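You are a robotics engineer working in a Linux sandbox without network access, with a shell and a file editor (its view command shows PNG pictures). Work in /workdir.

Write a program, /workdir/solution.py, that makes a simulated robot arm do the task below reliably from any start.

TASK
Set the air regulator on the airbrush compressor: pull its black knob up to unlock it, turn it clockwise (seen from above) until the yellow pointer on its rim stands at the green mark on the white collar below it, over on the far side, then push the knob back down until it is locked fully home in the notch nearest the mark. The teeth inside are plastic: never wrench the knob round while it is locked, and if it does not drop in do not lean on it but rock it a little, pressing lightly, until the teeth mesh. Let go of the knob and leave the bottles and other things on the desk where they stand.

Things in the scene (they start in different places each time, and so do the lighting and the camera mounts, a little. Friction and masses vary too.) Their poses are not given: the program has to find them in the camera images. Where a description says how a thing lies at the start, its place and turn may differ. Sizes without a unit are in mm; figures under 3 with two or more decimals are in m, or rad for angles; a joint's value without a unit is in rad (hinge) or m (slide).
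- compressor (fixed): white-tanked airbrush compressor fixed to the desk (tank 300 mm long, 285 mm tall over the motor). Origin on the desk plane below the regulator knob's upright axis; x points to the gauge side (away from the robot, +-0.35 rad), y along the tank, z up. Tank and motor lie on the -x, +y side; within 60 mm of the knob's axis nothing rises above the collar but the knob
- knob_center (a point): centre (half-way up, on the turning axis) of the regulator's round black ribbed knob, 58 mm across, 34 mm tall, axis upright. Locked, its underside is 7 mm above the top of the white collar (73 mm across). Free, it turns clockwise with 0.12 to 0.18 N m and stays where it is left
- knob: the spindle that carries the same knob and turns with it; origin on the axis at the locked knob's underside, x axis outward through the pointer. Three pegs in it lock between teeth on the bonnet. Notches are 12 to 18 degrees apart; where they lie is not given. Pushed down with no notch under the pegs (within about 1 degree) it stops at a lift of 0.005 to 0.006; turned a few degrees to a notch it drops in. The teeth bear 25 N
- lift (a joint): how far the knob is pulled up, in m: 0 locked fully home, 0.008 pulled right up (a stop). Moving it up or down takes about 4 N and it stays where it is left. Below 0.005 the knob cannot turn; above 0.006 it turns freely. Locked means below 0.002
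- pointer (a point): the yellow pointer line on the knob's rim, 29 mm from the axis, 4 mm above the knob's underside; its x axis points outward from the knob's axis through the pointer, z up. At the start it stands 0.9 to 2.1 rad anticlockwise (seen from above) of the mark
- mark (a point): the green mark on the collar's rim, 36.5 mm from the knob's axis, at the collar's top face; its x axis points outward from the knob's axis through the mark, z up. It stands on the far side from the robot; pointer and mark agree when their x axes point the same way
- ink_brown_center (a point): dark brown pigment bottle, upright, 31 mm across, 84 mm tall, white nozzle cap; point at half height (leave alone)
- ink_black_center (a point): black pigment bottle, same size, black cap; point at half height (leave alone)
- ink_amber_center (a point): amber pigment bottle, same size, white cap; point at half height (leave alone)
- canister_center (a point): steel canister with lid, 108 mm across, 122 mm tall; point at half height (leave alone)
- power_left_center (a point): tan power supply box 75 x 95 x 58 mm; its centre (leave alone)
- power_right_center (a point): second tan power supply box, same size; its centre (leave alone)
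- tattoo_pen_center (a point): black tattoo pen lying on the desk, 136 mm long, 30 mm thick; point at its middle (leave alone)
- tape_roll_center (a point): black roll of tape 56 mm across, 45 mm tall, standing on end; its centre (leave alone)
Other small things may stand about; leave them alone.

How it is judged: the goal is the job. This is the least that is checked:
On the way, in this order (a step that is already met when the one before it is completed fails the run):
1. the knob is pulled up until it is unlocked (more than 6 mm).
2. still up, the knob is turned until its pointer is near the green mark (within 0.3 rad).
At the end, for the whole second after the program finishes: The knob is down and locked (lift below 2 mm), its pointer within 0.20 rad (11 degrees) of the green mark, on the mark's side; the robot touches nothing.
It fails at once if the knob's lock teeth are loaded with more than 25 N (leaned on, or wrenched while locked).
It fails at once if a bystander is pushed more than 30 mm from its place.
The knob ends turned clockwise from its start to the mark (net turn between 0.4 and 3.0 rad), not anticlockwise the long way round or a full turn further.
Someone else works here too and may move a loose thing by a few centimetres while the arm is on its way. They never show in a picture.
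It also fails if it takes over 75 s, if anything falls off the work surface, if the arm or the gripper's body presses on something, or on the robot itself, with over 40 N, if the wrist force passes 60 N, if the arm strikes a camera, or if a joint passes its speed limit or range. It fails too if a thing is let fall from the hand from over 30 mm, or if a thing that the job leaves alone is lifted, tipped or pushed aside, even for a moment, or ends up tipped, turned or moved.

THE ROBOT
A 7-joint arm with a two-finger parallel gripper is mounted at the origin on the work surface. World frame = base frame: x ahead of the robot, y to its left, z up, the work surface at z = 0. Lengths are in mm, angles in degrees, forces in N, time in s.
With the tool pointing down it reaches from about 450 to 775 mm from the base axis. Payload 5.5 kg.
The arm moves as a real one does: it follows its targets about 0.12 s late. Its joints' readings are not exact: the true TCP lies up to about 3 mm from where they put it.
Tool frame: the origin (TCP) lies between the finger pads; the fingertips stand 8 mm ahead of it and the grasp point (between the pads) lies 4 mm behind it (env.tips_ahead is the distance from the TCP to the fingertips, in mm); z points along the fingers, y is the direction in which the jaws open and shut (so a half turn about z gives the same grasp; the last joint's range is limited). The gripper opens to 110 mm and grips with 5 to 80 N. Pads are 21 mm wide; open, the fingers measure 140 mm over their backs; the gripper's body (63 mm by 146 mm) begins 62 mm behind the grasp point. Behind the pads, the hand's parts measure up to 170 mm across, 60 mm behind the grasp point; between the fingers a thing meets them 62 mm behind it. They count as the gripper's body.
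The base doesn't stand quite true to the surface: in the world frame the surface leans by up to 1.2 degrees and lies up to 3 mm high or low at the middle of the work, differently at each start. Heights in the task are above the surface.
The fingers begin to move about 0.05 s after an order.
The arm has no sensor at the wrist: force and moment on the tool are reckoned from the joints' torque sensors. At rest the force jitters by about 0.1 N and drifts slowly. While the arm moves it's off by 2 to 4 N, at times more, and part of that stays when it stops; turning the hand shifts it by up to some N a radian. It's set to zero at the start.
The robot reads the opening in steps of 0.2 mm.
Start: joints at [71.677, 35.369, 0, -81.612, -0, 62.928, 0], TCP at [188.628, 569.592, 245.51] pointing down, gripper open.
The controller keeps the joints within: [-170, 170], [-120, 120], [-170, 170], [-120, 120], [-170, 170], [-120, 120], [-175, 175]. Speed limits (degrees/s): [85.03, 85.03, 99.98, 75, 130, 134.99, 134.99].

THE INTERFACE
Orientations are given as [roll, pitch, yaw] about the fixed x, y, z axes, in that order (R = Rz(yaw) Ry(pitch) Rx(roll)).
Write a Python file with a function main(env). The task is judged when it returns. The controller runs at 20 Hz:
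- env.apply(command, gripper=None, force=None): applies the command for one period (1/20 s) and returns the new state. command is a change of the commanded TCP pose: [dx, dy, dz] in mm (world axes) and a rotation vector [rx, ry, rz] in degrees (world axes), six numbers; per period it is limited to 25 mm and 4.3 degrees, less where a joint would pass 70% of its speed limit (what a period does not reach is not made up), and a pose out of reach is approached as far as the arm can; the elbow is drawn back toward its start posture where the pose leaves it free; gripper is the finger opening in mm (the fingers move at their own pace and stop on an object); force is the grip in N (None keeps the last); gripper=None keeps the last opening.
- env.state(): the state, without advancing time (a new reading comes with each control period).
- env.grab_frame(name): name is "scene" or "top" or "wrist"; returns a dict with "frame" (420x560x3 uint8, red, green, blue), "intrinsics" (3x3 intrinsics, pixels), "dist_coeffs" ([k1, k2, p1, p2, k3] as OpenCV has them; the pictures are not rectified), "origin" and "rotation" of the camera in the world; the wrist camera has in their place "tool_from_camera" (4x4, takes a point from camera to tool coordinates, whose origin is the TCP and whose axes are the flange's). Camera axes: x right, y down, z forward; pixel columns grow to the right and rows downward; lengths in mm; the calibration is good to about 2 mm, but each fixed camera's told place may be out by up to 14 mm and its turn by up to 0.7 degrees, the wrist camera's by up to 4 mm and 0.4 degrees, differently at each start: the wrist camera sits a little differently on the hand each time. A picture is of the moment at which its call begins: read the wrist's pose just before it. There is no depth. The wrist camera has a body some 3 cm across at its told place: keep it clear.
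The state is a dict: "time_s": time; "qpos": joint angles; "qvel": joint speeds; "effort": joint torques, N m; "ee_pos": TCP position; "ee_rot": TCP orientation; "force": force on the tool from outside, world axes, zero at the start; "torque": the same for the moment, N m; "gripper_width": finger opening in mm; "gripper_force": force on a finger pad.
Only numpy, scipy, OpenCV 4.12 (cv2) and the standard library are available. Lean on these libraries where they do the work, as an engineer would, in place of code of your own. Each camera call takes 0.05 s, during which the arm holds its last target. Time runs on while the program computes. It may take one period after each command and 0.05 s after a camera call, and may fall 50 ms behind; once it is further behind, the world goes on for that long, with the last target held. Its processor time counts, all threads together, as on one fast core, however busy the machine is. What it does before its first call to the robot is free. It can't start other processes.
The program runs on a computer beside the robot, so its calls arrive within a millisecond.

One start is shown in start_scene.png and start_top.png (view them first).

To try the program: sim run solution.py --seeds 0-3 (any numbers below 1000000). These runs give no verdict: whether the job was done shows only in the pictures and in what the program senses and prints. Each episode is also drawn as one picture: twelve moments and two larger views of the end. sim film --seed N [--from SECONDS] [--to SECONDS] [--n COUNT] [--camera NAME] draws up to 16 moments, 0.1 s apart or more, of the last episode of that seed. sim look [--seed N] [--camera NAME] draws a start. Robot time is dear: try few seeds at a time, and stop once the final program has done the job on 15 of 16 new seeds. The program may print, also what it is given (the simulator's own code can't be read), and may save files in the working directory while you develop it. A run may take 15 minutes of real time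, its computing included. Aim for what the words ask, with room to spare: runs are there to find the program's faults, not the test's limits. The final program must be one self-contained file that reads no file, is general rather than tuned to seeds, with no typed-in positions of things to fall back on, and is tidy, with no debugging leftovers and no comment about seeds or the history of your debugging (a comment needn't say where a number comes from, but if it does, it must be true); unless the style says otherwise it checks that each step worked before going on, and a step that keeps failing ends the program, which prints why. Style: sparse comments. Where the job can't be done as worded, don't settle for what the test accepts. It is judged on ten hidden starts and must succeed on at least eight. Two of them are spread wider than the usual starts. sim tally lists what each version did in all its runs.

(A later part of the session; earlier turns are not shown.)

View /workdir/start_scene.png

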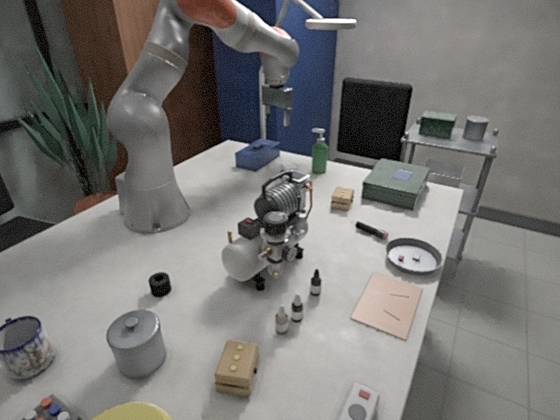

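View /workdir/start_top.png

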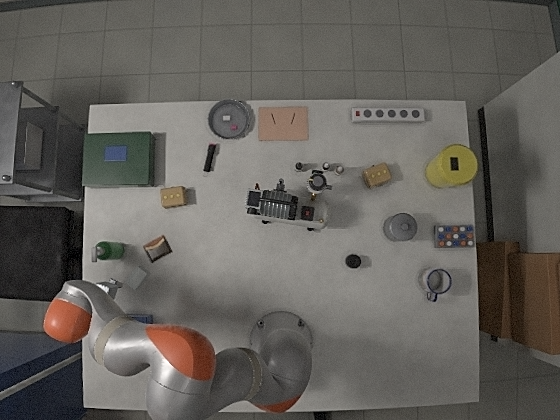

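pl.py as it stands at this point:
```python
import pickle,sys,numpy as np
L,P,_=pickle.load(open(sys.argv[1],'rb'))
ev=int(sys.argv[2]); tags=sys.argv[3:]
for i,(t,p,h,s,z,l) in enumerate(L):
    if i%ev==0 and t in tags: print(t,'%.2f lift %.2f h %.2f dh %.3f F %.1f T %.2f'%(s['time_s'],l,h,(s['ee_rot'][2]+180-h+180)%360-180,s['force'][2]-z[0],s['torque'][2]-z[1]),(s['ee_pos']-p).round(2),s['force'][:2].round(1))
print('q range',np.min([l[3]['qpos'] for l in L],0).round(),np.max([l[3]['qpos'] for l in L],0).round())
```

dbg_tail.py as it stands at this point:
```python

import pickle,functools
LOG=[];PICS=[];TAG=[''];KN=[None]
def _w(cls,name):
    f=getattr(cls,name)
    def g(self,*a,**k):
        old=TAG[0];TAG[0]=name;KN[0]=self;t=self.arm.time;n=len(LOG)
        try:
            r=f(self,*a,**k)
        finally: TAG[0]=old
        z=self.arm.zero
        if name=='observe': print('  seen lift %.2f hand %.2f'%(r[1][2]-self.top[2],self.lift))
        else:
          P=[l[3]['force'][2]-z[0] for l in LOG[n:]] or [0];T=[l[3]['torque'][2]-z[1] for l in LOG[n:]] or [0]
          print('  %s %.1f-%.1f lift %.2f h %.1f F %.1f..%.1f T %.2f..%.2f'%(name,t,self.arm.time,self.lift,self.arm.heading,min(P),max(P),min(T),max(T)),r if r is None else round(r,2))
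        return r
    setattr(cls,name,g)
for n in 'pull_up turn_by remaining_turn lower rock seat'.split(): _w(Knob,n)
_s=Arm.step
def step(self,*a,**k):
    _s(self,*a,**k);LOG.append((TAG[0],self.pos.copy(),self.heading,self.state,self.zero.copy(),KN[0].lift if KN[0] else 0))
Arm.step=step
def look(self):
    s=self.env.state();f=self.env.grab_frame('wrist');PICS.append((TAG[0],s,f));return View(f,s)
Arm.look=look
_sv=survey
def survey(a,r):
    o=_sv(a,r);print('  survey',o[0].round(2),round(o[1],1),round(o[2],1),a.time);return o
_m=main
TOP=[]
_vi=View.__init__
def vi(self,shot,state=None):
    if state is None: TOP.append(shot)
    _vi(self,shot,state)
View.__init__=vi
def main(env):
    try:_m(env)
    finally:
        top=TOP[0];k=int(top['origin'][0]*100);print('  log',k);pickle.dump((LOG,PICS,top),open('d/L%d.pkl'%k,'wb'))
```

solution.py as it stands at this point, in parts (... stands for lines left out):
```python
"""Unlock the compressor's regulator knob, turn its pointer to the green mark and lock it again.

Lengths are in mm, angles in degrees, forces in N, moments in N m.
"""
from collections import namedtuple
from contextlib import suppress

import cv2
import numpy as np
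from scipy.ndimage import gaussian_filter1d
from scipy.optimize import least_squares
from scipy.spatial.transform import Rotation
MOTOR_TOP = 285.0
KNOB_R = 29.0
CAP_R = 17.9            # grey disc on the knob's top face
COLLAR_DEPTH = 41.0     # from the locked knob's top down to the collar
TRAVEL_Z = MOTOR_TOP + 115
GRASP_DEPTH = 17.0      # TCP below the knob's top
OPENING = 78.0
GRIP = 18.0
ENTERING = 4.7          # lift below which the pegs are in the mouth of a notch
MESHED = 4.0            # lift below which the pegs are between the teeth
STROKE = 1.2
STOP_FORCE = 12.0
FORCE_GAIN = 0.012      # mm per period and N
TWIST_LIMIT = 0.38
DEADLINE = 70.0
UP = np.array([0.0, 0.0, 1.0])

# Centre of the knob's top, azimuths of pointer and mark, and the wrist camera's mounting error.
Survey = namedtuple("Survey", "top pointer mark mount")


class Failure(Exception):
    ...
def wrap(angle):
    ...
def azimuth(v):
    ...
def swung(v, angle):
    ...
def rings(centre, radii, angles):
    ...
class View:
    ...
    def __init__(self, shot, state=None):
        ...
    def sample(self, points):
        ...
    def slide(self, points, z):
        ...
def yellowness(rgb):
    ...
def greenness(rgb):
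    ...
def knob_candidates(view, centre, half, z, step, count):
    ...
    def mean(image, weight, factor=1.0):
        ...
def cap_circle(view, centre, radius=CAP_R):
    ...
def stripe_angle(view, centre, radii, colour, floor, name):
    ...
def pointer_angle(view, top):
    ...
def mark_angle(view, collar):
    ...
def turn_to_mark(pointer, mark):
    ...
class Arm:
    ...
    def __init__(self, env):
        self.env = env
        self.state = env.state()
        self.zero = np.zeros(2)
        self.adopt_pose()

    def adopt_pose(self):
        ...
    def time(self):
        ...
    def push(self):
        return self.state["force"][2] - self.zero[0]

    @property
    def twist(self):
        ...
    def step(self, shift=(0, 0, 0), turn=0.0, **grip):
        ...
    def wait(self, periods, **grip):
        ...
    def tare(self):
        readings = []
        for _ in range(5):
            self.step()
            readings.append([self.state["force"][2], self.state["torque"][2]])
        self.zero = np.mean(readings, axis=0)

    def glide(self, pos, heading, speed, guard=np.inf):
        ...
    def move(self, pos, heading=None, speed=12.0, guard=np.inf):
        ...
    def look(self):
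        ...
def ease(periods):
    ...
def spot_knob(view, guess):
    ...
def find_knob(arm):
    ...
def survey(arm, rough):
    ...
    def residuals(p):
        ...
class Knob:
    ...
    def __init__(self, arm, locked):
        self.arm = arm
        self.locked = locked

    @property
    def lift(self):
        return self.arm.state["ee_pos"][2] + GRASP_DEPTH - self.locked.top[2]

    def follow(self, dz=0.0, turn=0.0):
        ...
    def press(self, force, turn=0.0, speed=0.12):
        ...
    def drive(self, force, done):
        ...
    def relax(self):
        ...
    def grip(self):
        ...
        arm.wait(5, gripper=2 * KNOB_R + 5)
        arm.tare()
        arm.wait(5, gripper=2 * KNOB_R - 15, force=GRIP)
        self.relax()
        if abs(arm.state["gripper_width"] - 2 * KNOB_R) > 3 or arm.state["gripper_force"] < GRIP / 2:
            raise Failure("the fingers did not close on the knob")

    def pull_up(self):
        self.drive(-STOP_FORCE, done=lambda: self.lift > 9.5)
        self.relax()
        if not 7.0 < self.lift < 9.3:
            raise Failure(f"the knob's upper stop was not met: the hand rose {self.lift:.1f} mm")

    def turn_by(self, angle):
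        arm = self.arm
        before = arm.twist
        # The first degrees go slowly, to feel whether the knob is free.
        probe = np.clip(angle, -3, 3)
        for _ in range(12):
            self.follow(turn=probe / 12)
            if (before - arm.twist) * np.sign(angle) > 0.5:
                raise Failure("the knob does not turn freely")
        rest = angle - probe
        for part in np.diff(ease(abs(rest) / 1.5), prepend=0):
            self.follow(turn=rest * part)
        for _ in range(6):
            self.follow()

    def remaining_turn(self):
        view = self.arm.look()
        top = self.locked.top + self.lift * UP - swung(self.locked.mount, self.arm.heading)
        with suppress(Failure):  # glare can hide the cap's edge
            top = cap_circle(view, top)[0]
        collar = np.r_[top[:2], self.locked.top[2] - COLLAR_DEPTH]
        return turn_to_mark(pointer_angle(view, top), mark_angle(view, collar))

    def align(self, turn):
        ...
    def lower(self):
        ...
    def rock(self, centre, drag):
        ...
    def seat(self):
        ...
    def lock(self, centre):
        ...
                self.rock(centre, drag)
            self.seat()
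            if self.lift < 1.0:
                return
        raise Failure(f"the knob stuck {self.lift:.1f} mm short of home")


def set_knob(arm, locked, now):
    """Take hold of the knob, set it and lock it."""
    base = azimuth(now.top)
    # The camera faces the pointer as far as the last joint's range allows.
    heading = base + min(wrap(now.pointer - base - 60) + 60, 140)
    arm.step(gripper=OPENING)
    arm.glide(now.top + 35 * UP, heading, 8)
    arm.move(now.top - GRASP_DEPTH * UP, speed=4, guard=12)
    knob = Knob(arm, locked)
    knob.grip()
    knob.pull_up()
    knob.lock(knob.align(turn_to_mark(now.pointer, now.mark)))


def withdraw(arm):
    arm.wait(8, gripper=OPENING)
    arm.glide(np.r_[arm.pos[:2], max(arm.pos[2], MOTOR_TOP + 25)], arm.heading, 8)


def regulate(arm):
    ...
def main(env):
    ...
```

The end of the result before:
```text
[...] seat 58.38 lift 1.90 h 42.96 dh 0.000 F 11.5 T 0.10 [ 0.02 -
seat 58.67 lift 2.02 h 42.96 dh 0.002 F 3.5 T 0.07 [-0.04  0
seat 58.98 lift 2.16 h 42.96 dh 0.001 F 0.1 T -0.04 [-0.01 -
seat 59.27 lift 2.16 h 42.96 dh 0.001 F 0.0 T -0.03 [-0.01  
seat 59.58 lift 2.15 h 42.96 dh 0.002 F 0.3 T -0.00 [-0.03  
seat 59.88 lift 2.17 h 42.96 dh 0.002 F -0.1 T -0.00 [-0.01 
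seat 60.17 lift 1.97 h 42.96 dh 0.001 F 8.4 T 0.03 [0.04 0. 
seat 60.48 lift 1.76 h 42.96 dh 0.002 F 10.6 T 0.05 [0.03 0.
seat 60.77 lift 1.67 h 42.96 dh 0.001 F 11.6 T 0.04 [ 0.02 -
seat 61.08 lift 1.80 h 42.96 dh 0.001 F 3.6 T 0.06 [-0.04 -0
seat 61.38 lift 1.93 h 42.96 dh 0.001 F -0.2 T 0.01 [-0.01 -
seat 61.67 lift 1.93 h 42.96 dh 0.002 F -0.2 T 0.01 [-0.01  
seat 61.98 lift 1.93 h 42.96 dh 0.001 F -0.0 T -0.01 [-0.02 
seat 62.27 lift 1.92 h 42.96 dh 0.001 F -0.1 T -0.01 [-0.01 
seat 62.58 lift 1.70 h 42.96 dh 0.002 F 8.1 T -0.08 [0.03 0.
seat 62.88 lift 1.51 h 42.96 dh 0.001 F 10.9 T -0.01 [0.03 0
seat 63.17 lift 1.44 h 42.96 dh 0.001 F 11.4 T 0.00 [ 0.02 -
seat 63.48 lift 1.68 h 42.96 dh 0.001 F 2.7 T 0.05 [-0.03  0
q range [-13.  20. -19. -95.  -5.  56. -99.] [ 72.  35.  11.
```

```bash
cd /workdir; python3 - <<'E'
s=open('solution.py').read()
def rep(a,b):
    global s
    assert s.count(a)==1,a
    s=s.replace(a,b)
def between(a,b,new):
    global s
    i=s.index(a);j=s.index(b,i);s=s[:i]+new+s[j:]
rep("GRIP = 18.0","GRIP = 28.0\nFULL_LIFT = 8.0")
rep("TWIST_LIMIT = 0.38\n","")
rep("DEADLINE = 70.0","DEADLINE = 69.0")
rep("forces in N, moments in N m.","forces in N, times in s.")
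rep("self.zero = np.zeros(2)","self.zero = 0.0")
between('        return self.state["force"][2] - self.zero[0]','    def step','''        return self.state["force"][2] - self.zero

''')
rep('''readings.append([self.state["force"][2], self.state["torque"][2]])
        self.zero = np.mean(readings, axis=0)''','''readings.append(self.state["force"][2])
        self.zero = np.mean(readings)''')
rep('''        self.locked = locked

''','''        self.locked = locked
        self.creep = 0.0    # how far the pads have crept down the knob

''')
rep('GRASP_DEPTH - self.locked.top[2]','GRASP_DEPTH + self.creep - self.locked.top[2]')
between('    def pull_up','    def remaining_turn','''    def pull_up(self):
        self.drive(-STOP_FORCE, done=lambda: self.lift > FULL_LIFT + 2)
        self.relax()
        if abs(self.lift - FULL_LIFT) > 1.3:
            raise Failure(f"the knob's upper stop was not met: the hand rose to {self.lift:.1f} mm")
        self.creep += FULL_LIFT - self.lift

    def turn_by(self, angle):
        for part in np.diff(ease(abs(angle) / 1.3), prepend=0):
            self.follow(turn=angle * part)
        for _ in range(6):
            self.follow()

''')
between('    def rock','def set_knob','''    def swing(self, centre, side, known, goal, drag):
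        """Turn over the teeth to `goal` degrees from centre, and on from there while the knob sinks."""
        arm = self.arm
        heights = deque([self.lift], maxlen=9)
        while self.lift > MESHED:
            offset = side * (arm.heading - centre)
            if offset >= goal:
                for _ in range(4):
                    self.press(drag + 5)
                    heights.append(self.lift)
                if heights[-1] > heights[0] - 0.06:
                    return
                goal = offset + 1
            # Turn only while the teeth bear the knob: it is left to sink once they do not.
            borne = np.clip((arm.push - drag - 1.5) / 2.5, 0, 1)
            self.press(drag + 5, side * borne * (0.6 if offset < known else 0.2))
            heights.append(self.lift)

    def rock(self, centre, drag):
        """Rock ever wider about the mark, pressing lightly, so that the nearest notch is met first."""
        on_teeth = self.lift
        for amplitude in np.arange(2.5, 10):
            for side in (-1, 1):
                self.swing(centre, side, amplitude - 2, amplitude, drag)
                if self.lift < min(ENTERING, on_teeth - 0.4):
                    return
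                self.creep += max(on_teeth - self.lift, 0)
        raise Failure("the teeth do not mesh")

    def seat(self):
        """Push home in short strokes, gripping afresh so that the tapered notch can turn the knob."""
        while self.lift > -1.0:
            self.grip()
            goal = self.lift - STROKE
            self.drive(STOP_FORCE, done=lambda: self.lift < (goal if goal > 0.4 else -1.5))
            self.relax()
            if self.lift > goal + 0.4 or goal <= 0.4:
                break
        return abs(self.lift) < 0.8

    def lock(self, centre):
        drag = self.lower()
        if self.lift > ENTERING:
            self.rock(centre, drag)
        return self.seat()


''')
rep("import namedtuple","import deque, namedtuple")
rep('''    knob.pull_up()
    knob.lock(knob.align(turn_to_mark(now.pointer, now.mark)))
''','''    knob.pull_up()
    if knob.lock(knob.align(turn_to_mark(now.pointer, now.mark))):
        return
    print(f"the knob stuck at a lift of {knob.lift:.1f} mm: pulling it up again")
    knob.pull_up()
    if not knob.lock(knob.align(knob.remaining_turn())):
        raise Failure(f"the knob stuck at a lift of {knob.lift:.1f} mm")
''')
open('solution.py','w').write(s)
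t=open('dbg_tail.py').read()
t=t.replace("z=self.arm.zero","z=[self.arm.zero,0]").replace("self.zero.copy()","[self.zero,0]").replace("r if r is None else round(r,2))","r if r is None else round(float(r),2),'creep %.2f'%self.creep)")
open('dbg_tail.py','w').write(t)
E
cat solution.py dbg_tail.py > dbg.py; sim run dbg.py --seeds 107,105,17,12 2>&1 | grep -v drawn;  python3 pl.py d/L34476.pkl 5 rock seat | cut -c1-60;  python3 pl.py d/L36024.pkl 5 rock seat | cut -c1-60
```

```text
seed 107: ran (47.83 s, 0.07 s of it while the program computed)
  peaks (forces smoothed over 0.04 s; joint_speed as a share of its limit): {'wrist_N': 13.57, 'joint_speed': 0.46}
  printed:
      survey [532.31 -37.91 243.12] 94.7 42.9 11.325
      pull_up 14.5-20.2 lift 8.00 h 94.7 F -12.7..0.3 T -1.18..-0.72 None creep 0.04
      turn_by 20.2-22.7 lift 7.93 h 42.9 F -2.1..1.2 T -0.95..0.15 None creep 0.04
      remaining_turn 23.8-23.8 lift 7.90 h 42.9 F 0.0..0.0 T 0.00..0.00 -0.47 creep 0.04
      lower 23.8-26.5 lift 5.01 h 42.9 F 0.0..6.5 T -0.50..-0.14 2.0 creep 0.04
      rock 26.5-29.9 lift 3.99 h 47.7 F 3.4..7.8 T -0.69..0.22 None creep 0.06
      seat 29.9-37.3 lift -0.09 h 47.7 F -1.6..12.6 T -0.39..-0.05 1.0 creep 0.06
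      survey [532.32 -37.91 243.05] 48.7 43.0 46.475
    lift -0.1 mm, pointer +5.7 degrees from the mark
    done: the knob is locked at the mark
      log 34476
seed 105: ran (47.67 s, 0.07 s of it while the program computed)
  peaks (forces smoothed over 0.04 s; joint_speed as a share of its limit): {'wrist_N': 13.18, 'joint_speed': 0.42}
  printed:
      survey [563.2  175.21 247.01] 86.3 3.2 10.7167
      pull_up 14.3-19.2 lift 8.00 h 86.3 F -12.3..-0.6 T -0.30..-0.05 None creep -0.08
      turn_by 19.2-22.8 lift 7.93 h 3.2 F -1.9..1.1 T -0.21..0.80 None creep -0.08
      remaining_turn 23.9-23.9 lift 7.98 h 3.2 F 0.0..0.0 T 0.00..0.00 0.19 creep -0.08
      lower 23.9-26.7 lift 5.09 h 3.2 F 0.3..7.0 T 0.24..0.47 2.61 creep -0.08
      rock 26.7-30.8 lift 3.99 h -1.7 F 3.2..9.0 T 0.16..0.82 None creep 0.00
      seat 30.8-38.6 lift -0.05 h -1.7 F -1.2..12.2 T 0.19..0.50 1.0 creep 0.00
      survey [563.16 175.22 246.93] -2.2 3.3 46.3167
    lift -0.1 mm, pointer -5.5 degrees from the mark
    done: the knob is locked at the mark
      log 35787
seed 17: ran (45.62 s, 0.07 s of it while the program computed)
  peaks (forces smoothed over 0.04 s; joint_speed as a share of its limit): {'wrist_N': 13.94, 'joint_speed': 0.45}
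  printed:
      survey [ 446.15 -144.22  243.68] 80.0 2.2 11.5167
      pull_up 14.7-19.8 lift 8.00 h 80.0 F -13.3..0.9 T -0.23..0.18 None creep 0.02
      turn_by 19.8-23.3 lift 7.93 h 2.2 F -0.5..2.0 T -0.42..0.20 None creep 0.02
      remaining_turn 24.4-24.4 lift 7.92 h 2.2 F 0.0..0.0 T 0.00..0.00 0.14 creep 0.02
      lower 24.4-28.4 lift 4.04 h 2.2 F 0.4..7.7 T -0.70..-0.49 3.3 creep 0.02
      seat 28.4-35.7 lift 0.17 h 2.2 F -1.4..13.6 T -0.69..-0.44 1.0 creep 0.02
      survey [ 446.19 -144.22  244.02] 3.1 2.3 44.2667
    lift 0.3 mm, pointer +0.8 degrees from the mark
    done: the knob is locked at the mark
      log 36024
seed 12: ran (48.66 s, 0.06 s of it while the program computed)
  peaks (forces smoothed over 0.04 s; joint_speed as a share of its limit): {'wrist_N': 13.42, 'joint_speed': 0.44}
  printed:
      survey [409.57 148.3  245.52] 72.8 -38.9 10.3583
      pull_up 14.3-19.4 lift 8.00 h 72.8 F -13.3..1.6 T -0.28..0.06 None creep 0.01
      turn_by 19.4-24.2 lift 7.95 h -38.9 F -2.0..2.9 T -0.38..0.36 None creep 0.01
      remaining_turn 25.3-25.3 lift 7.92 h -38.9 F 0.0..0.0 T 0.00..0.00 0.13 creep 0.01
      lower 25.3-27.9 lift 5.31 h -38.9 F -0.7..8.1 T -0.62..-0.38 3.52 creep 0.01
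      rock 27.9-33.3 lift 3.98 h -34.0 F 4.9..9.7 T -0.77..-0.00 None creep 0.09
      seat 33.3-40.4 lift 0.47 h -34.0 F -2.2..13.6 T -0.30..-0.04 1.0 creep 0.09
      survey [409.57 148.32 245.56] -33.3 -38.9 47.3083
    lift 0.0 mm, pointer +5.6 degrees from the mark
    done: the knob is locked at the mark
      log 32829
4 run
rock 26.73 lift 4.99 h 41.33 dh 0.590 F 7.2 T -0.10 [0.01 0.
rock 26.98 lift 5.00 h 40.33 dh 0.440 F 7.4 T 0.16 [-0.    0
rock 27.23 lift 5.00 h 39.93 dh 0.058 F 6.8 T 0.04 [-0.01 -0
rock 27.48 lift 5.01 h 42.33 dh -1.221 F 6.0 T -0.52 [-0.   
rock 27.73 lift 5.01 h 44.13 dh -0.527 F 6.2 T -0.42 [0.01 0
rock 27.98 lift 4.96 h 45.07 dh -0.408 F 5.8 T -0.49 [ 0.   
rock 28.23 lift 4.90 h 45.27 dh -0.209 F 6.1 T -0.62 [ 0.   
rock 28.48 lift 4.84 h 46.27 dh -0.427 F 6.8 T -0.64 [-0.   
rock 28.73 lift 4.81 h 46.47 dh -0.208 F 6.7 T -0.50 [ 0.   
rock 28.98 lift 4.65 h 47.06 dh -0.127 F 3.4 T -0.43 [-0.01 
rock 29.23 lift 4.47 h 47.15 dh -0.046 F 3.5 T -0.41 [-0.01 
rock 29.48 lift 4.27 h 47.34 dh -0.117 F 4.3 T -0.30 [-0.01 
rock 29.73 lift 4.11 h 47.41 dh -0.076 F 4.5 T -0.21 [-0.   
seat 29.98 lift 3.95 h 47.72 dh -0.086 F 3.9 T -0.30 [0.   0
seat 30.23 lift 3.81 h 47.72 dh -0.001 F -0.0 T -0.34 [-0.01
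seat 30.48 lift 3.81 h 47.72 dh 0.002 F -0.1 T -0.37 [-0.01 
seat 30.73 lift 3.81 h 47.72 dh 0.001 F -0.0 T -0.33 [-0.02 
seat 30.98 lift 3.81 h 47.72 dh 0.001 F -0.1 T -0.31 [-0.01 
seat 31.23 lift 3.66 h 47.72 dh -0.000 F 4.0 T -0.35 [ 0.01 
seat 31.48 lift 3.21 h 47.72 dh 0.002 F 5.2 T -0.30 [0.  0. 
seat 31.73 lift 2.80 h 47.72 dh 0.003 F 5.6 T -0.18 [0.   0.
seat 31.98 lift 2.46 h 47.72 dh 0.003 F 5.5 T -0.12 [0.   0.
seat 32.23 lift 2.53 h 47.72 dh 0.003 F -0.2 T -0.10 [-0.03 
seat 32.48 lift 2.59 h 47.72 dh 0.001 F 1.0 T -0.12 [-0.01 -
seat 32.73 lift 2.58 h 47.72 dh 0.001 F 0.8 T -0.12 [-0.01 -
seat 32.98 lift 2.59 h 47.72 dh 0.001 F -0.0 T -0.13 [-0.02 
seat 33.23 lift 2.58 h 47.72 dh 0.002 F -0.2 T -0.11 [-0.01 
seat 33.48 lift 2.52 h 47.72 dh 0.001 F 3.5 T -0.09 [0.03 0.
seat 33.73 lift 2.08 h 47.72 dh 0.001 F 4.8 T -0.18 [ 0.02 -
seat 33.98 lift 1.65 h 47.72 dh 0.003 F 5.1 T -0.05 [0.01 0.
seat 34.23 lift 1.24 h 47.72 dh 0.003 F 5.8 T -0.13 [ 0.01 -
seat 34.48 lift 1.28 h 47.72 dh 0.003 F 0.5 T -0.11 [-0.03  
seat 34.73 lift 1.32 h 47.72 dh 0.001 F 0.0 T -0.15 [-0.01 -
seat 34.98 lift 1.33 h 47.72 dh 0.001 F 0.3 T -0.17 [-0.01 -
seat 35.23 lift 1.32 h 47.72 dh 0.002 F -0.1 T -0.17 [-0.03 
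seat 35.48 lift 1.32 h 47.72 dh 0.002 F -0.1 T -0.17 [-0.01 
seat 35.73 lift 1.30 h 47.72 dh 0.002 F 1.8 T -0.13 [0.02 0.
seat 35.98 lift 0.90 h 47.72 dh 0.002 F 4.6 T -0.19 [0.02 0.
seat 36.23 lift 0.44 h 47.72 dh 0.002 F 4.5 T -0.20 [0.01 0.
seat 36.48 lift -0.00 h 47.72 dh 0.002 F 4.5 T -0.29 [ 0.   
seat 36.73 lift -0.24 h 47.72 dh 0.002 F 11.7 T -0.37 [ 0.02
seat 36.98 lift -0.26 h 47.72 dh 0.002 F 12.3 T -0.35 [ 0.01
seat 37.23 lift -0.11 h 47.72 dh 0.002 F 1.0 T -0.36 [-0.04 
q range [-13.  20. -19. -95.  -5.  56. -99.] [ 72.  35.  12.
seat 28.47 lift 3.92 h 2.22 dh 0.001 F 0.3 T -0.62 [ 0.01 -0
seat 28.72 lift 3.86 h 2.22 dh -0.001 F 0.8 T -0.59 [ 0. -0.
seat 28.97 lift 3.87 h 2.22 dh -0.002 F -1.2 T -0.59 [ 0.01 
seat 29.22 lift 3.85 h 2.22 dh -0.005 F -0.5 T -0.61 [ 0.   
seat 29.47 lift 3.85 h 2.22 dh -0.003 F 0.2 T -0.62 [ 0.   -
seat 29.72 lift 3.61 h 2.22 dh -0.000 F 5.2 T -0.67 [ 0.02 -
seat 29.97 lift 3.20 h 2.22 dh 0.001 F 5.6 T -0.61 [ 0.02 -0
seat 30.22 lift 2.83 h 2.22 dh 0.002 F 5.5 T -0.53 [ 0.01 -0
seat 30.47 lift 2.53 h 2.22 dh 0.003 F 6.0 T -0.53 [ 0.01 -0
seat 30.72 lift 2.61 h 2.22 dh 0.004 F -0.8 T -0.52 [-0.04  
seat 30.97 lift 2.66 h 2.22 dh 0.000 F 0.4 T -0.65 [-0.   -0
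seat 31.22 lift 2.67 h 2.22 dh 0.000 F 0.2 T -0.66 [ 0. -0. 
seat 31.47 lift 2.67 h 2.22 dh -0.000 F -0.2 T -0.64 [ 0.02 
seat 31.72 lift 2.67 h 2.22 dh -0.000 F 0.2 T -0.63 [ 0.02 -
seat 31.97 lift 2.59 h 2.22 dh 0.001 F 3.5 T -0.61 [ 0.04 -0
seat 32.22 lift 2.14 h 2.22 dh 0.001 F 4.9 T -0.59 [ 0.03 -0
seat 32.47 lift 1.71 h 2.22 dh 0.003 F 5.0 T -0.62 [ 0.02 -0
seat 32.72 lift 1.35 h 2.22 dh 0.002 F 5.4 T -0.63 [ 0.01 -0
seat 32.97 lift 1.42 h 2.22 dh 0.003 F -0.8 T -0.64 [-0.03  
seat 33.22 lift 1.46 h 2.22 dh 0.000 F -0.1 T -0.63 [-0. -0.
seat 33.47 lift 1.46 h 2.22 dh 0.001 F 0.0 T -0.63 [ 0.  0. 
seat 33.72 lift 1.45 h 2.22 dh 0.001 F 0.0 T -0.61 [-0.02  0
seat 33.97 lift 1.45 h 2.22 dh 0.001 F 0.0 T -0.62 [-0.01  0
seat 34.22 lift 1.39 h 2.22 dh 0.001 F 3.8 T -0.61 [ 0.04 -0
seat 34.47 lift 0.95 h 2.22 dh 0.002 F 4.7 T -0.52 [ 0.03 -0
seat 34.72 lift 0.53 h 2.22 dh 0.002 F 4.7 T -0.52 [0.03 0.0
seat 34.97 lift 0.10 h 2.22 dh 0.002 F 5.0 T -0.47 [0.01 0. 
seat 35.22 lift -0.03 h 2.22 dh 0.003 F 13.6 T -0.47 [0.04 0
seat 35.47 lift 0.01 h 2.22 dh 0.002 F 10.0 T -0.46 [-0.01  
seat 35.72 lift 0.17 h 2.22 dh 0.002 F -1.4 T -0.45 [-0.05  
q range [ -26.    9.  -24. -107.   -3.   52.  -98.] [ 72.  3
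```

```bash
cd /workdir; python3 - <<'E'
s=open('solution.py').read()
def rep(a,b):
    global s
    assert s.count(a)==1,a
    s=s.replace(a,b)
def between(a,b,new):
    global s
    i=s.index(a);j=s.index(b,i);s=s[:i]+new+s[j:]
rep("heights[0] - 0.06","heights[0] - 0.12")
between("        while self.lift > -1.0:","    def lock",'''        for _ in range(6):
            self.grip()
            start = self.lift
            goal = start - STROKE if start > STROKE + 0.4 else -1.5
            self.drive(STOP_FORCE, done=lambda: self.lift < goal)
            self.relax()
            stalled = self.lift > goal + 0.4
            if stalled and (self.lift < 0.6 or self.lift > start - 0.5):
                break
        return abs(self.lift) < 1.3

''')
rep('''    def lock(self, centre):
''','''    def lock(self, centre):
        """Lock the knob in the notch nearest the heading `centre`; returns whether it went home."""
''')
between("    knob.pull_up()\n    if knob.lock","def withdraw",'''    for attempt in range(2):
        knob.pull_up()
        turn = knob.remaining_turn() if attempt else turn_to_mark(now.pointer, now.mark)
        if knob.lock(knob.align(turn)):
            return
        print(f"the knob stuck at a lift of {knob.lift:.1f} mm")
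        if arm.time > DEADLINE - 20:
            break
    raise Failure("the knob will not go home")


''')
open('solution.py','w').write(s)
E
cat solution.py dbg_tail.py > dbg.py; cat >> dbg.py <<'E'
_r=Knob.rock;N=[0]
def rock(self,*a):
    N[0]+=1
    if N[0]>1:_r(self,*a)
Knob.rock=rock
E
sim run dbg.py --seeds 107 2>&1 | grep -v drawn; sim run solution.py --seeds 200-207 2>&1 | grep -v "drawn\|printed:"
```

```text
seed 107: ran (61.23 s, 0.07 s of it while the program computed)
  peaks (forces smoothed over 0.04 s; joint_speed as a share of its limit): {'wrist_N': 14.7, 'joint_speed': 0.46}
  printed:
      survey [532.31 -37.91 243.12] 94.7 42.9 11.325
      pull_up 14.5-20.2 lift 8.00 h 94.7 F -12.7..0.3 T -1.18..-0.72 None creep 0.04
      turn_by 20.2-22.7 lift 7.93 h 42.9 F -2.1..1.2 T -0.95..0.15 None creep 0.04
      remaining_turn 23.8-23.8 lift 7.90 h 42.9 F 0.0..0.0 T 0.00..0.00 -0.47 creep 0.04
      lower 23.8-26.5 lift 5.01 h 42.9 F 0.0..6.5 T -0.50..-0.14 2.0 creep 0.04
      seat 26.5-29.0 lift 4.49 h 42.9 F -0.3..11.5 T -0.49..-0.39 0.0 creep 0.04
    the knob stuck at a lift of 4.5 mm
      pull_up 29.0-31.5 lift 8.00 h 42.9 F -12.7..2.3 T -0.51..-0.17 None creep 0.42
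      remaining_turn 31.5-31.5 lift 8.00 h 42.9 F 0.0..0.0 T 0.00..0.00 -0.46 creep 0.42
      turn_by 31.5-32.0 lift 7.98 h 42.5 F 0.7..1.3 T -0.30..0.00 None creep 0.42
      remaining_turn 33.1-33.1 lift 7.93 h 42.5 F 0.0..0.0 T 0.00..0.00 -0.07 creep 0.42
      lower 33.1-36.0 lift 5.08 h 42.5 F -0.0..7.2 T -0.25..-0.01 2.62 creep 0.42
      rock 36.0-43.4 lift 4.00 h 47.6 F 3.6..9.2 T -0.89..0.40 None creep 0.67
      seat 43.4-50.7 lift 0.06 h 47.6 F -2.0..12.9 T -0.70..-0.15 1.0 creep 0.67
      survey [532.32 -37.91 243.05] 48.7 42.9 59.875
    lift -0.1 mm, pointer +5.8 degrees from the mark
    done: the knob is locked at the mark
      log 34476
1 run
seed 200: ran (46.17 s, 0.07 s of it while the program computed)
  peaks (forces smoothed over 0.04 s; joint_speed as a share of its limit): {'wrist_N': 13.11, 'joint_speed': 0.43}
    lift 0.0 mm, pointer +2.3 degrees from the mark
    done: the knob is locked at the mark
seed 201: ran (52.67 s, 0.07 s of it while the program computed)
  peaks (forces smoothed over 0.04 s; joint_speed as a share of its limit): {'wrist_N': 13.0, 'joint_speed': 0.42}
    lift 0.1 mm, pointer -6.0 degrees from the mark
    done: the knob is locked at the mark
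seed 202: ran (46.97 s, 0.07 s of it while the program computed)
  peaks (forces smoothed over 0.04 s; joint_speed as a share of its limit): {'wrist_N': 12.87, 'joint_speed': 0.45}
    lift 0.0 mm, pointer +1.4 degrees from the mark
    done: the knob is locked at the mark
seed 203: ran (44.38 s, 0.08 s of it while the program computed)
  peaks (forces smoothed over 0.04 s; joint_speed as a share of its limit): {'wrist_N': 13.6, 'joint_speed': 0.42}
    lift -0.1 mm, pointer +0.8 degrees from the mark
    done: the knob is locked at the mark
seed 204: ran (47.12 s, 0.07 s of it while the program computed)
  peaks (forces smoothed over 0.04 s; joint_speed as a share of its limit): {'wrist_N': 13.43, 'joint_speed': 0.43}
    lift 0.1 mm, pointer -2.8 degrees from the mark
    done: the knob is locked at the mark
seed 205: ran (50.98 s, 0.07 s of it while the program computed)
  peaks (forces smoothed over 0.04 s; joint_speed as a share of its limit): {'wrist_N': 12.52, 'joint_speed': 0.42}
    lift 0.0 mm, pointer -5.3 degrees from the mark
    done: the knob is locked at the mark
seed 206: ran (44.68 s, 0.07 s of it while the program computed)
  peaks (forces smoothed over 0.04 s; joint_speed as a share of its limit): {'wrist_N': 13.76, 'joint_speed': 0.43}
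    lift 0.3 mm, pointer +0.4 degrees from the mark
    done: the knob is locked at the mark
seed 207: ran (47.48 s, 0.07 s of it while the program computed)
  peaks (forces smoothed over 0.04 s; joint_speed as a share of its limit): {'wrist_N': 14.13, 'joint_speed': 0.44}
    lift -0.0 mm, pointer -2.8 degrees from the mark
    done: the knob is locked at the mark
8 run
```

```bash
cd /workdir; sim run solution.py --seeds 208-215 2>&1 | grep -v "printed:"; sim tally | tail -30; python3 -m pyflakes solution.py 2>/dev/null; sed -n '/^class Knob/,$p' solution.py
```

```text
seed 208: ran (45.83 s, 0.07 s of it while the program computed)
  peaks (forces smoothed over 0.04 s; joint_speed as a share of its limit): {'wrist_N': 12.56, 'joint_speed': 0.45}
    lift 0.1 mm, pointer -3.5 degrees from the mark
    done: the knob is locked at the mark
seed 209: ran (46.93 s, 0.07 s of it while the program computed)
  peaks (forces smoothed over 0.04 s; joint_speed as a share of its limit): {'wrist_N': 13.44, 'joint_speed': 0.44}
    lift -0.1 mm, pointer -1.7 degrees from the mark
    done: the knob is locked at the mark
seed 210: ran (44.28 s, 0.07 s of it while the program computed)
  peaks (forces smoothed over 0.04 s; joint_speed as a share of its limit): {'wrist_N': 12.59, 'joint_speed': 0.44}
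    lift -0.0 mm, pointer +0.1 degrees from the mark
    done: the knob is locked at the mark
seed 211: ran (46.37 s, 0.07 s of it while the program computed)
  peaks (forces smoothed over 0.04 s; joint_speed as a share of its limit): {'wrist_N': 13.29, 'joint_speed': 0.43}
    lift 0.2 mm, pointer +4.6 degrees from the mark
    done: the knob is locked at the mark
seed 212: ran (45.42 s, 0.07 s of it while the program computed)
  peaks (forces smoothed over 0.04 s; joint_speed as a share of its limit): {'wrist_N': 12.34, 'joint_speed': 0.44}
    lift 0.1 mm, pointer +1.0 degrees from the mark
    done: the knob is locked at the mark
seed 213: ran (48.82 s, 0.07 s of it while the program computed)
  peaks (forces smoothed over 0.04 s; joint_speed as a share of its limit): {'wrist_N': 12.58, 'joint_speed': 0.43}
    lift 0.0 mm, pointer -4.9 degrees from the mark
    done: the knob is locked at the mark
seed 214: ran (48.17 s, 0.07 s of it while the program computed)
  peaks (forces smoothed over 0.04 s; joint_speed as a share of its limit): {'wrist_N': 14.12, 'joint_speed': 0.44}
    lift 0.0 mm, pointer -0.3 degrees from the mark
    done: the knob is locked at the mark
seed 215: ran (46.98 s, 0.07 s of it while the program computed)
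  peaks (forces smoothed over 0.04 s; joint_speed as a share of its limit): {'wrist_N': 12.16, 'joint_speed': 0.44}
    lift -0.0 mm, pointer +4.0 degrees from the mark
    done: the knob is locked at the mark
seed 208 drawn, picture: /workdir/pics/film_62_208.png
seed 209 drawn, picture: /workdir/pics/film_62_209.png
seed 210 drawn, picture: /workdir/pics/film_62_210.png
seed 211 drawn, picture: /workdir/pics/film_62_211.png
seed 212 drawn, picture: /workdir/pics/film_62_212.png
seed 213 drawn, picture: /workdir/pics/film_62_213.png
seed 214 drawn, picture: /workdir/pics/film_62_214.png
seed 215 drawn, picture: /workdir/pics/film_62_215.png
8 run
versions 1-1: 6 runs
version 2, probe.py: 2 runs, on seeds 0-1; peak wrist force 3 N, highest fall 0 mm, largest shift of a thing to be left alone 0 mm
version 3, probe.py: 2 runs, on seeds 0-1; peak wrist force 16 N, highest fall 0 mm, largest shift of a thing to be left alone 0 mm
version 4, dbg.py: 3 runs, on seeds 0,2-3; peak wrist force 14 N, highest fall 0 mm, largest shift of a thing to be left alone 0 mm
version 5, dbg.py: 8 runs, on seeds 10-17; peak wrist force 14 N, highest fall 0 mm, largest shift of a thing to be left alone 0 mm
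version 6, dbg.py: 4 runs, on seeds 11-12,17-18; peak wrist force 14 N, highest fall 0 mm, largest shift of a thing to be left alone 0 mm
version 7, dbg.py: 3 runs, on seeds 12,17,19; peak wrist force 14 N, highest fall 0 mm, largest shift of a thing to be left alone 0 mm
version 8, dbg.py: 4 runs, on seeds 16-17,19,107; peak wrist force 14 N, highest fall 0 mm, largest shift of a thing to be left alone 0 mm
version 9, solution.py: 8 runs, on seeds 100-107; peak wrist force 14 N, highest fall 0 mm, largest shift of a thing to be left alone 0 mm
version 10, dbg.py: 1 runs, on seeds 107; peak wrist force 13 N, highest fall 0 mm, largest shift of a thing to be left alone 0 mm
version 11, dbg.py: 4 runs, on seeds 12,17,105,107; peak wrist force 14 N, highest fall 0 mm, largest shift of a thing to be left alone 0 mm
version 12, dbg.py: 1 runs, on seeds 107; peak wrist force 15 N, highest fall 0 mm, largest shift of a thing to be left alone 0 mm
version 13, solution.py as it stands: 16 runs, on seeds 200-215; peak wrist force 14 N, highest fall 0 mm, largest shift of a thing to be left alone 0 mm
class Knob:
    """The knob between the fingers. `locked` is the survey taken while it was fully home."""

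    def __init__(self, arm, locked):
        self.arm = arm
        self.locked = locked
        self.creep = 0.0    # how far the pads have crept down the knob

    @property
    def lift(self):
        return self.arm.state["ee_pos"][2] + GRASP_DEPTH + self.creep - self.locked.top[2]

    def follow(self, dz=0.0, turn=0.0):
        """One period in which the hand gives way sideways to the knob's axis."""
        arm = self.arm
        if arm.time > DEADLINE:
            raise Failure("out of time")
        give = 0.15 * (arm.state["ee_pos"] - arm.pos)[:2]
        arm.step(np.r_[give, dz], turn)

    def press(self, force, turn=0.0, speed=0.12):
        """One period of pushing down (or, if negative, pulling up) with the given force."""
        self.follow(np.clip(FORCE_GAIN * (self.arm.push - force), -speed, speed), turn)

    def drive(self, force, done):
        """Push or pull until done or until the knob stalls."""
        heights = []
        while not done() and (len(heights) < 12 or abs(heights[-1] - heights[-7]) > 0.08):
            self.press(force)
            heights.append(self.lift)

    def relax(self):
        for _ in range(7):
            self.press(0.0)

    def grip(self):
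        """A fresh grip sheds any strain between hand and knob and zeroes the force readings."""
        arm = self.arm
        arm.wait(5, gripper=2 * KNOB_R + 5)
        arm.tare()
        arm.wait(5, gripper=2 * KNOB_R - 15, force=GRIP)
        self.relax()
        if abs(arm.state["gripper_width"] - 2 * KNOB_R) > 3 or arm.state["gripper_force"] < GRIP / 2:
            raise Failure("the fingers did not close on the knob")

    def pull_up(self):
        self.drive(-STOP_FORCE, done=lambda: self.lift > FULL_LIFT + 2)
        self.relax()
        if abs(self.lift - FULL_LIFT) > 1.3:
            raise Failure(f"the knob's upper stop was not met: the hand rose to {self.lift:.1f} mm")
        self.creep += FULL_LIFT - self.lift

    def turn_by(self, angle):
        for part in np.diff(ease(abs(angle) / 1.3), prepend=0):
            self.follow(turn=angle * part)
        for _ in range(6):
            self.follow()

    def remaining_turn(self):
        view = self.arm.look()
        top = self.locked.top + self.lift * UP - swung(self.locked.mount, self.arm.heading)
        with suppress(Failure):  # glare can hide the cap's edge
            top = cap_circle(view, top)[0]
        collar = np.r_[top[:2], self.locked.top[2] - COLLAR_DEPTH]
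        return turn_to_mark(pointer_angle(view, top), mark_angle(view, collar))

    def align(self, turn):
        """Turn the pointer to the mark; returns the heading at which they agree."""
        for _ in range(4):
            self.turn_by(turn)
            self.grip()
            turn = self.remaining_turn()
            if abs(turn) < 2:
                return self.arm.heading + turn
        raise Failure("the pointer will not come to the mark")

    def lower(self):
        """Lower the knob on to the teeth; returns the force it takes to slide."""
        readings = []
        start = self.lift
        while self.lift > start - 1.3 and len(readings) < 40:
            self.press(11.0, speed=0.08)
            readings.append(self.arm.push)
        drag = float(np.clip(np.median(readings[-8:]), 2.0, 7.0))
        self.drive(drag + 5, done=lambda: self.lift < MESHED)
        return drag

    def swing(self, centre, side, known, goal, drag):
        """Turn over the teeth to `goal` degrees from centre, and on from there while the knob sinks."""
        arm = self.arm
        heights = deque([self.lift], maxlen=9)
        while self.lift > MESHED:
            offset = side * (arm.heading - centre)
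            if offset >= goal:
                for _ in range(4):
                    self.press(drag + 5)
                    heights.append(self.lift)
                if heights[-1] > heights[0] - 0.12:
                    return
                goal = offset + 1
            # Turn only while the teeth bear the knob: it is left to sink once they do not.
            borne = np.clip((arm.push - drag - 1.5) / 2.5, 0, 1)
            self.press(drag + 5, side * borne * (0.6 if offset < known else 0.2))
            heights.append(self.lift)

    def rock(self, centre, drag):
        """Rock ever wider about the mark, pressing lightly, so that the nearest notch is met first."""
        on_teeth = self.lift
        for amplitude in np.arange(2.5, 10):
            for side in (-1, 1):
                self.swing(centre, side, amplitude - 2, amplitude, drag)
                if self.lift < min(ENTERING, on_teeth - 0.4):
                    return
                self.creep += max(on_teeth - self.lift, 0)
        raise Failure("the teeth do not mesh")

    def seat(self):
        """Push home in short strokes, gripping afresh so that the tapered notch can turn the knob."""
        for _ in range(6):
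            self.grip()
            start = self.lift
            goal = start - STROKE if start > STROKE + 0.4 else -1.5
            self.drive(STOP_FORCE, done=lambda: self.lift < goal)
            self.relax()
            stalled = self.lift > goal + 0.4
            if stalled and (self.lift < 0.6 or self.lift > start - 0.5):
                break
        return abs(self.lift) < 1.3

    def lock(self, centre):
        """Lock the knob in the notch nearest the heading `centre`; returns whether it went home."""
        drag = self.lower()
        if self.lift > ENTERING:
            self.rock(centre, drag)
        return self.seat()


def set_knob(arm, locked, now):
    """Take hold of the knob, set it and lock it."""
    base = azimuth(now.top)
    # The camera faces the pointer as far as the last joint's range allows.
    heading = base + min(wrap(now.pointer - base - 60) + 60, 140)
    arm.step(gripper=OPENING)
    arm.glide(now.top + 35 * UP, heading, 8)
    arm.move(now.top - GRASP_DEPTH * UP, speed=4, guard=12)
    knob = Knob(arm, locked)
    knob.grip()
    for attempt in range(2):
        knob.pull_up()
        turn = knob.remaining_turn() if attempt else turn_to_mark(now.pointer, now.mark)
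        if knob.lock(knob.align(turn)):
            return
        print(f"the knob stuck at a lift of {knob.lift:.1f} mm")
        if arm.time > DEADLINE - 20:
            break
    raise Failure("the knob will not go home")


def withdraw(arm):
    arm.wait(8, gripper=OPENING)
    arm.glide(np.r_[arm.pos[:2], max(arm.pos[2], MOTOR_TOP + 25)], arm.heading, 8)


def regulate(arm):
    locked = now = find_knob(arm)
    for _ in range(3):
        try:
            set_knob(arm, locked, now)
        except Failure as why:
            print(f"attempt failed: {why}")
        withdraw(arm)
        if arm.time > DEADLINE - 8:
            raise Failure("no time left to check the knob")
        now = survey(arm, locked.top)
        lift, error = now.top[2] - locked.top[2], wrap(now.pointer - now.mark)
        print(f"lift {lift:.1f} mm, pointer {error:+.1f} degrees from the mark")
        if lift < 1.0 and abs(error) < 10:
            return
        if arm.time > DEADLINE - 22:
            break
    raise Failure("the knob is not locked at the mark")


def main(env):
    arm = Arm(env)
    try:
        regulate(arm)
        print("done: the knob is locked at the mark")
    except Failure as why:
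        print(f"stopped: {why}")
```

View /workdir/pics/film_62_213.png

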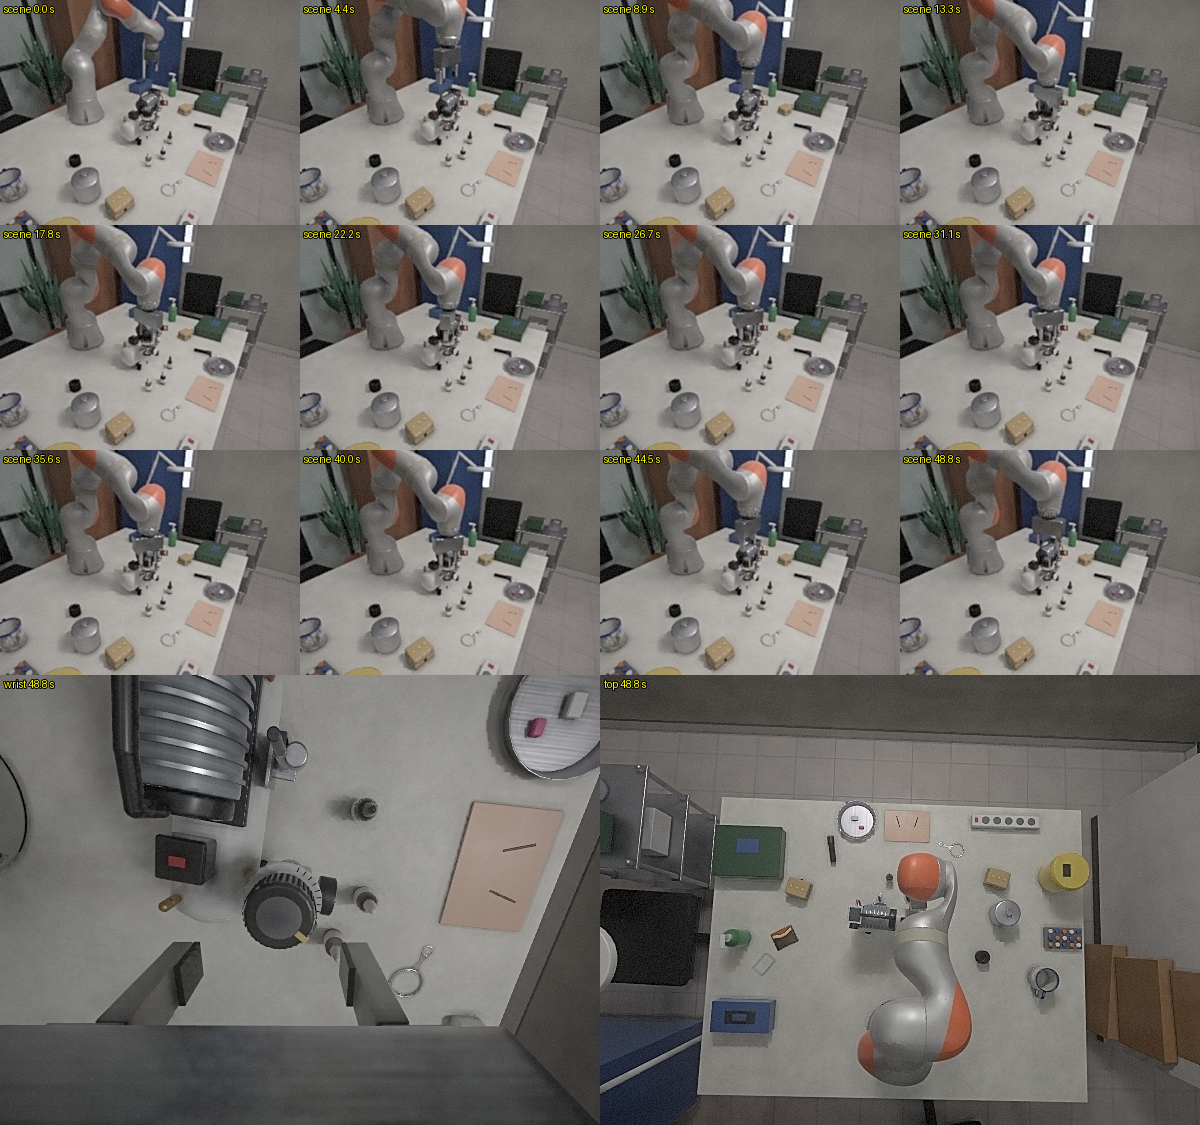

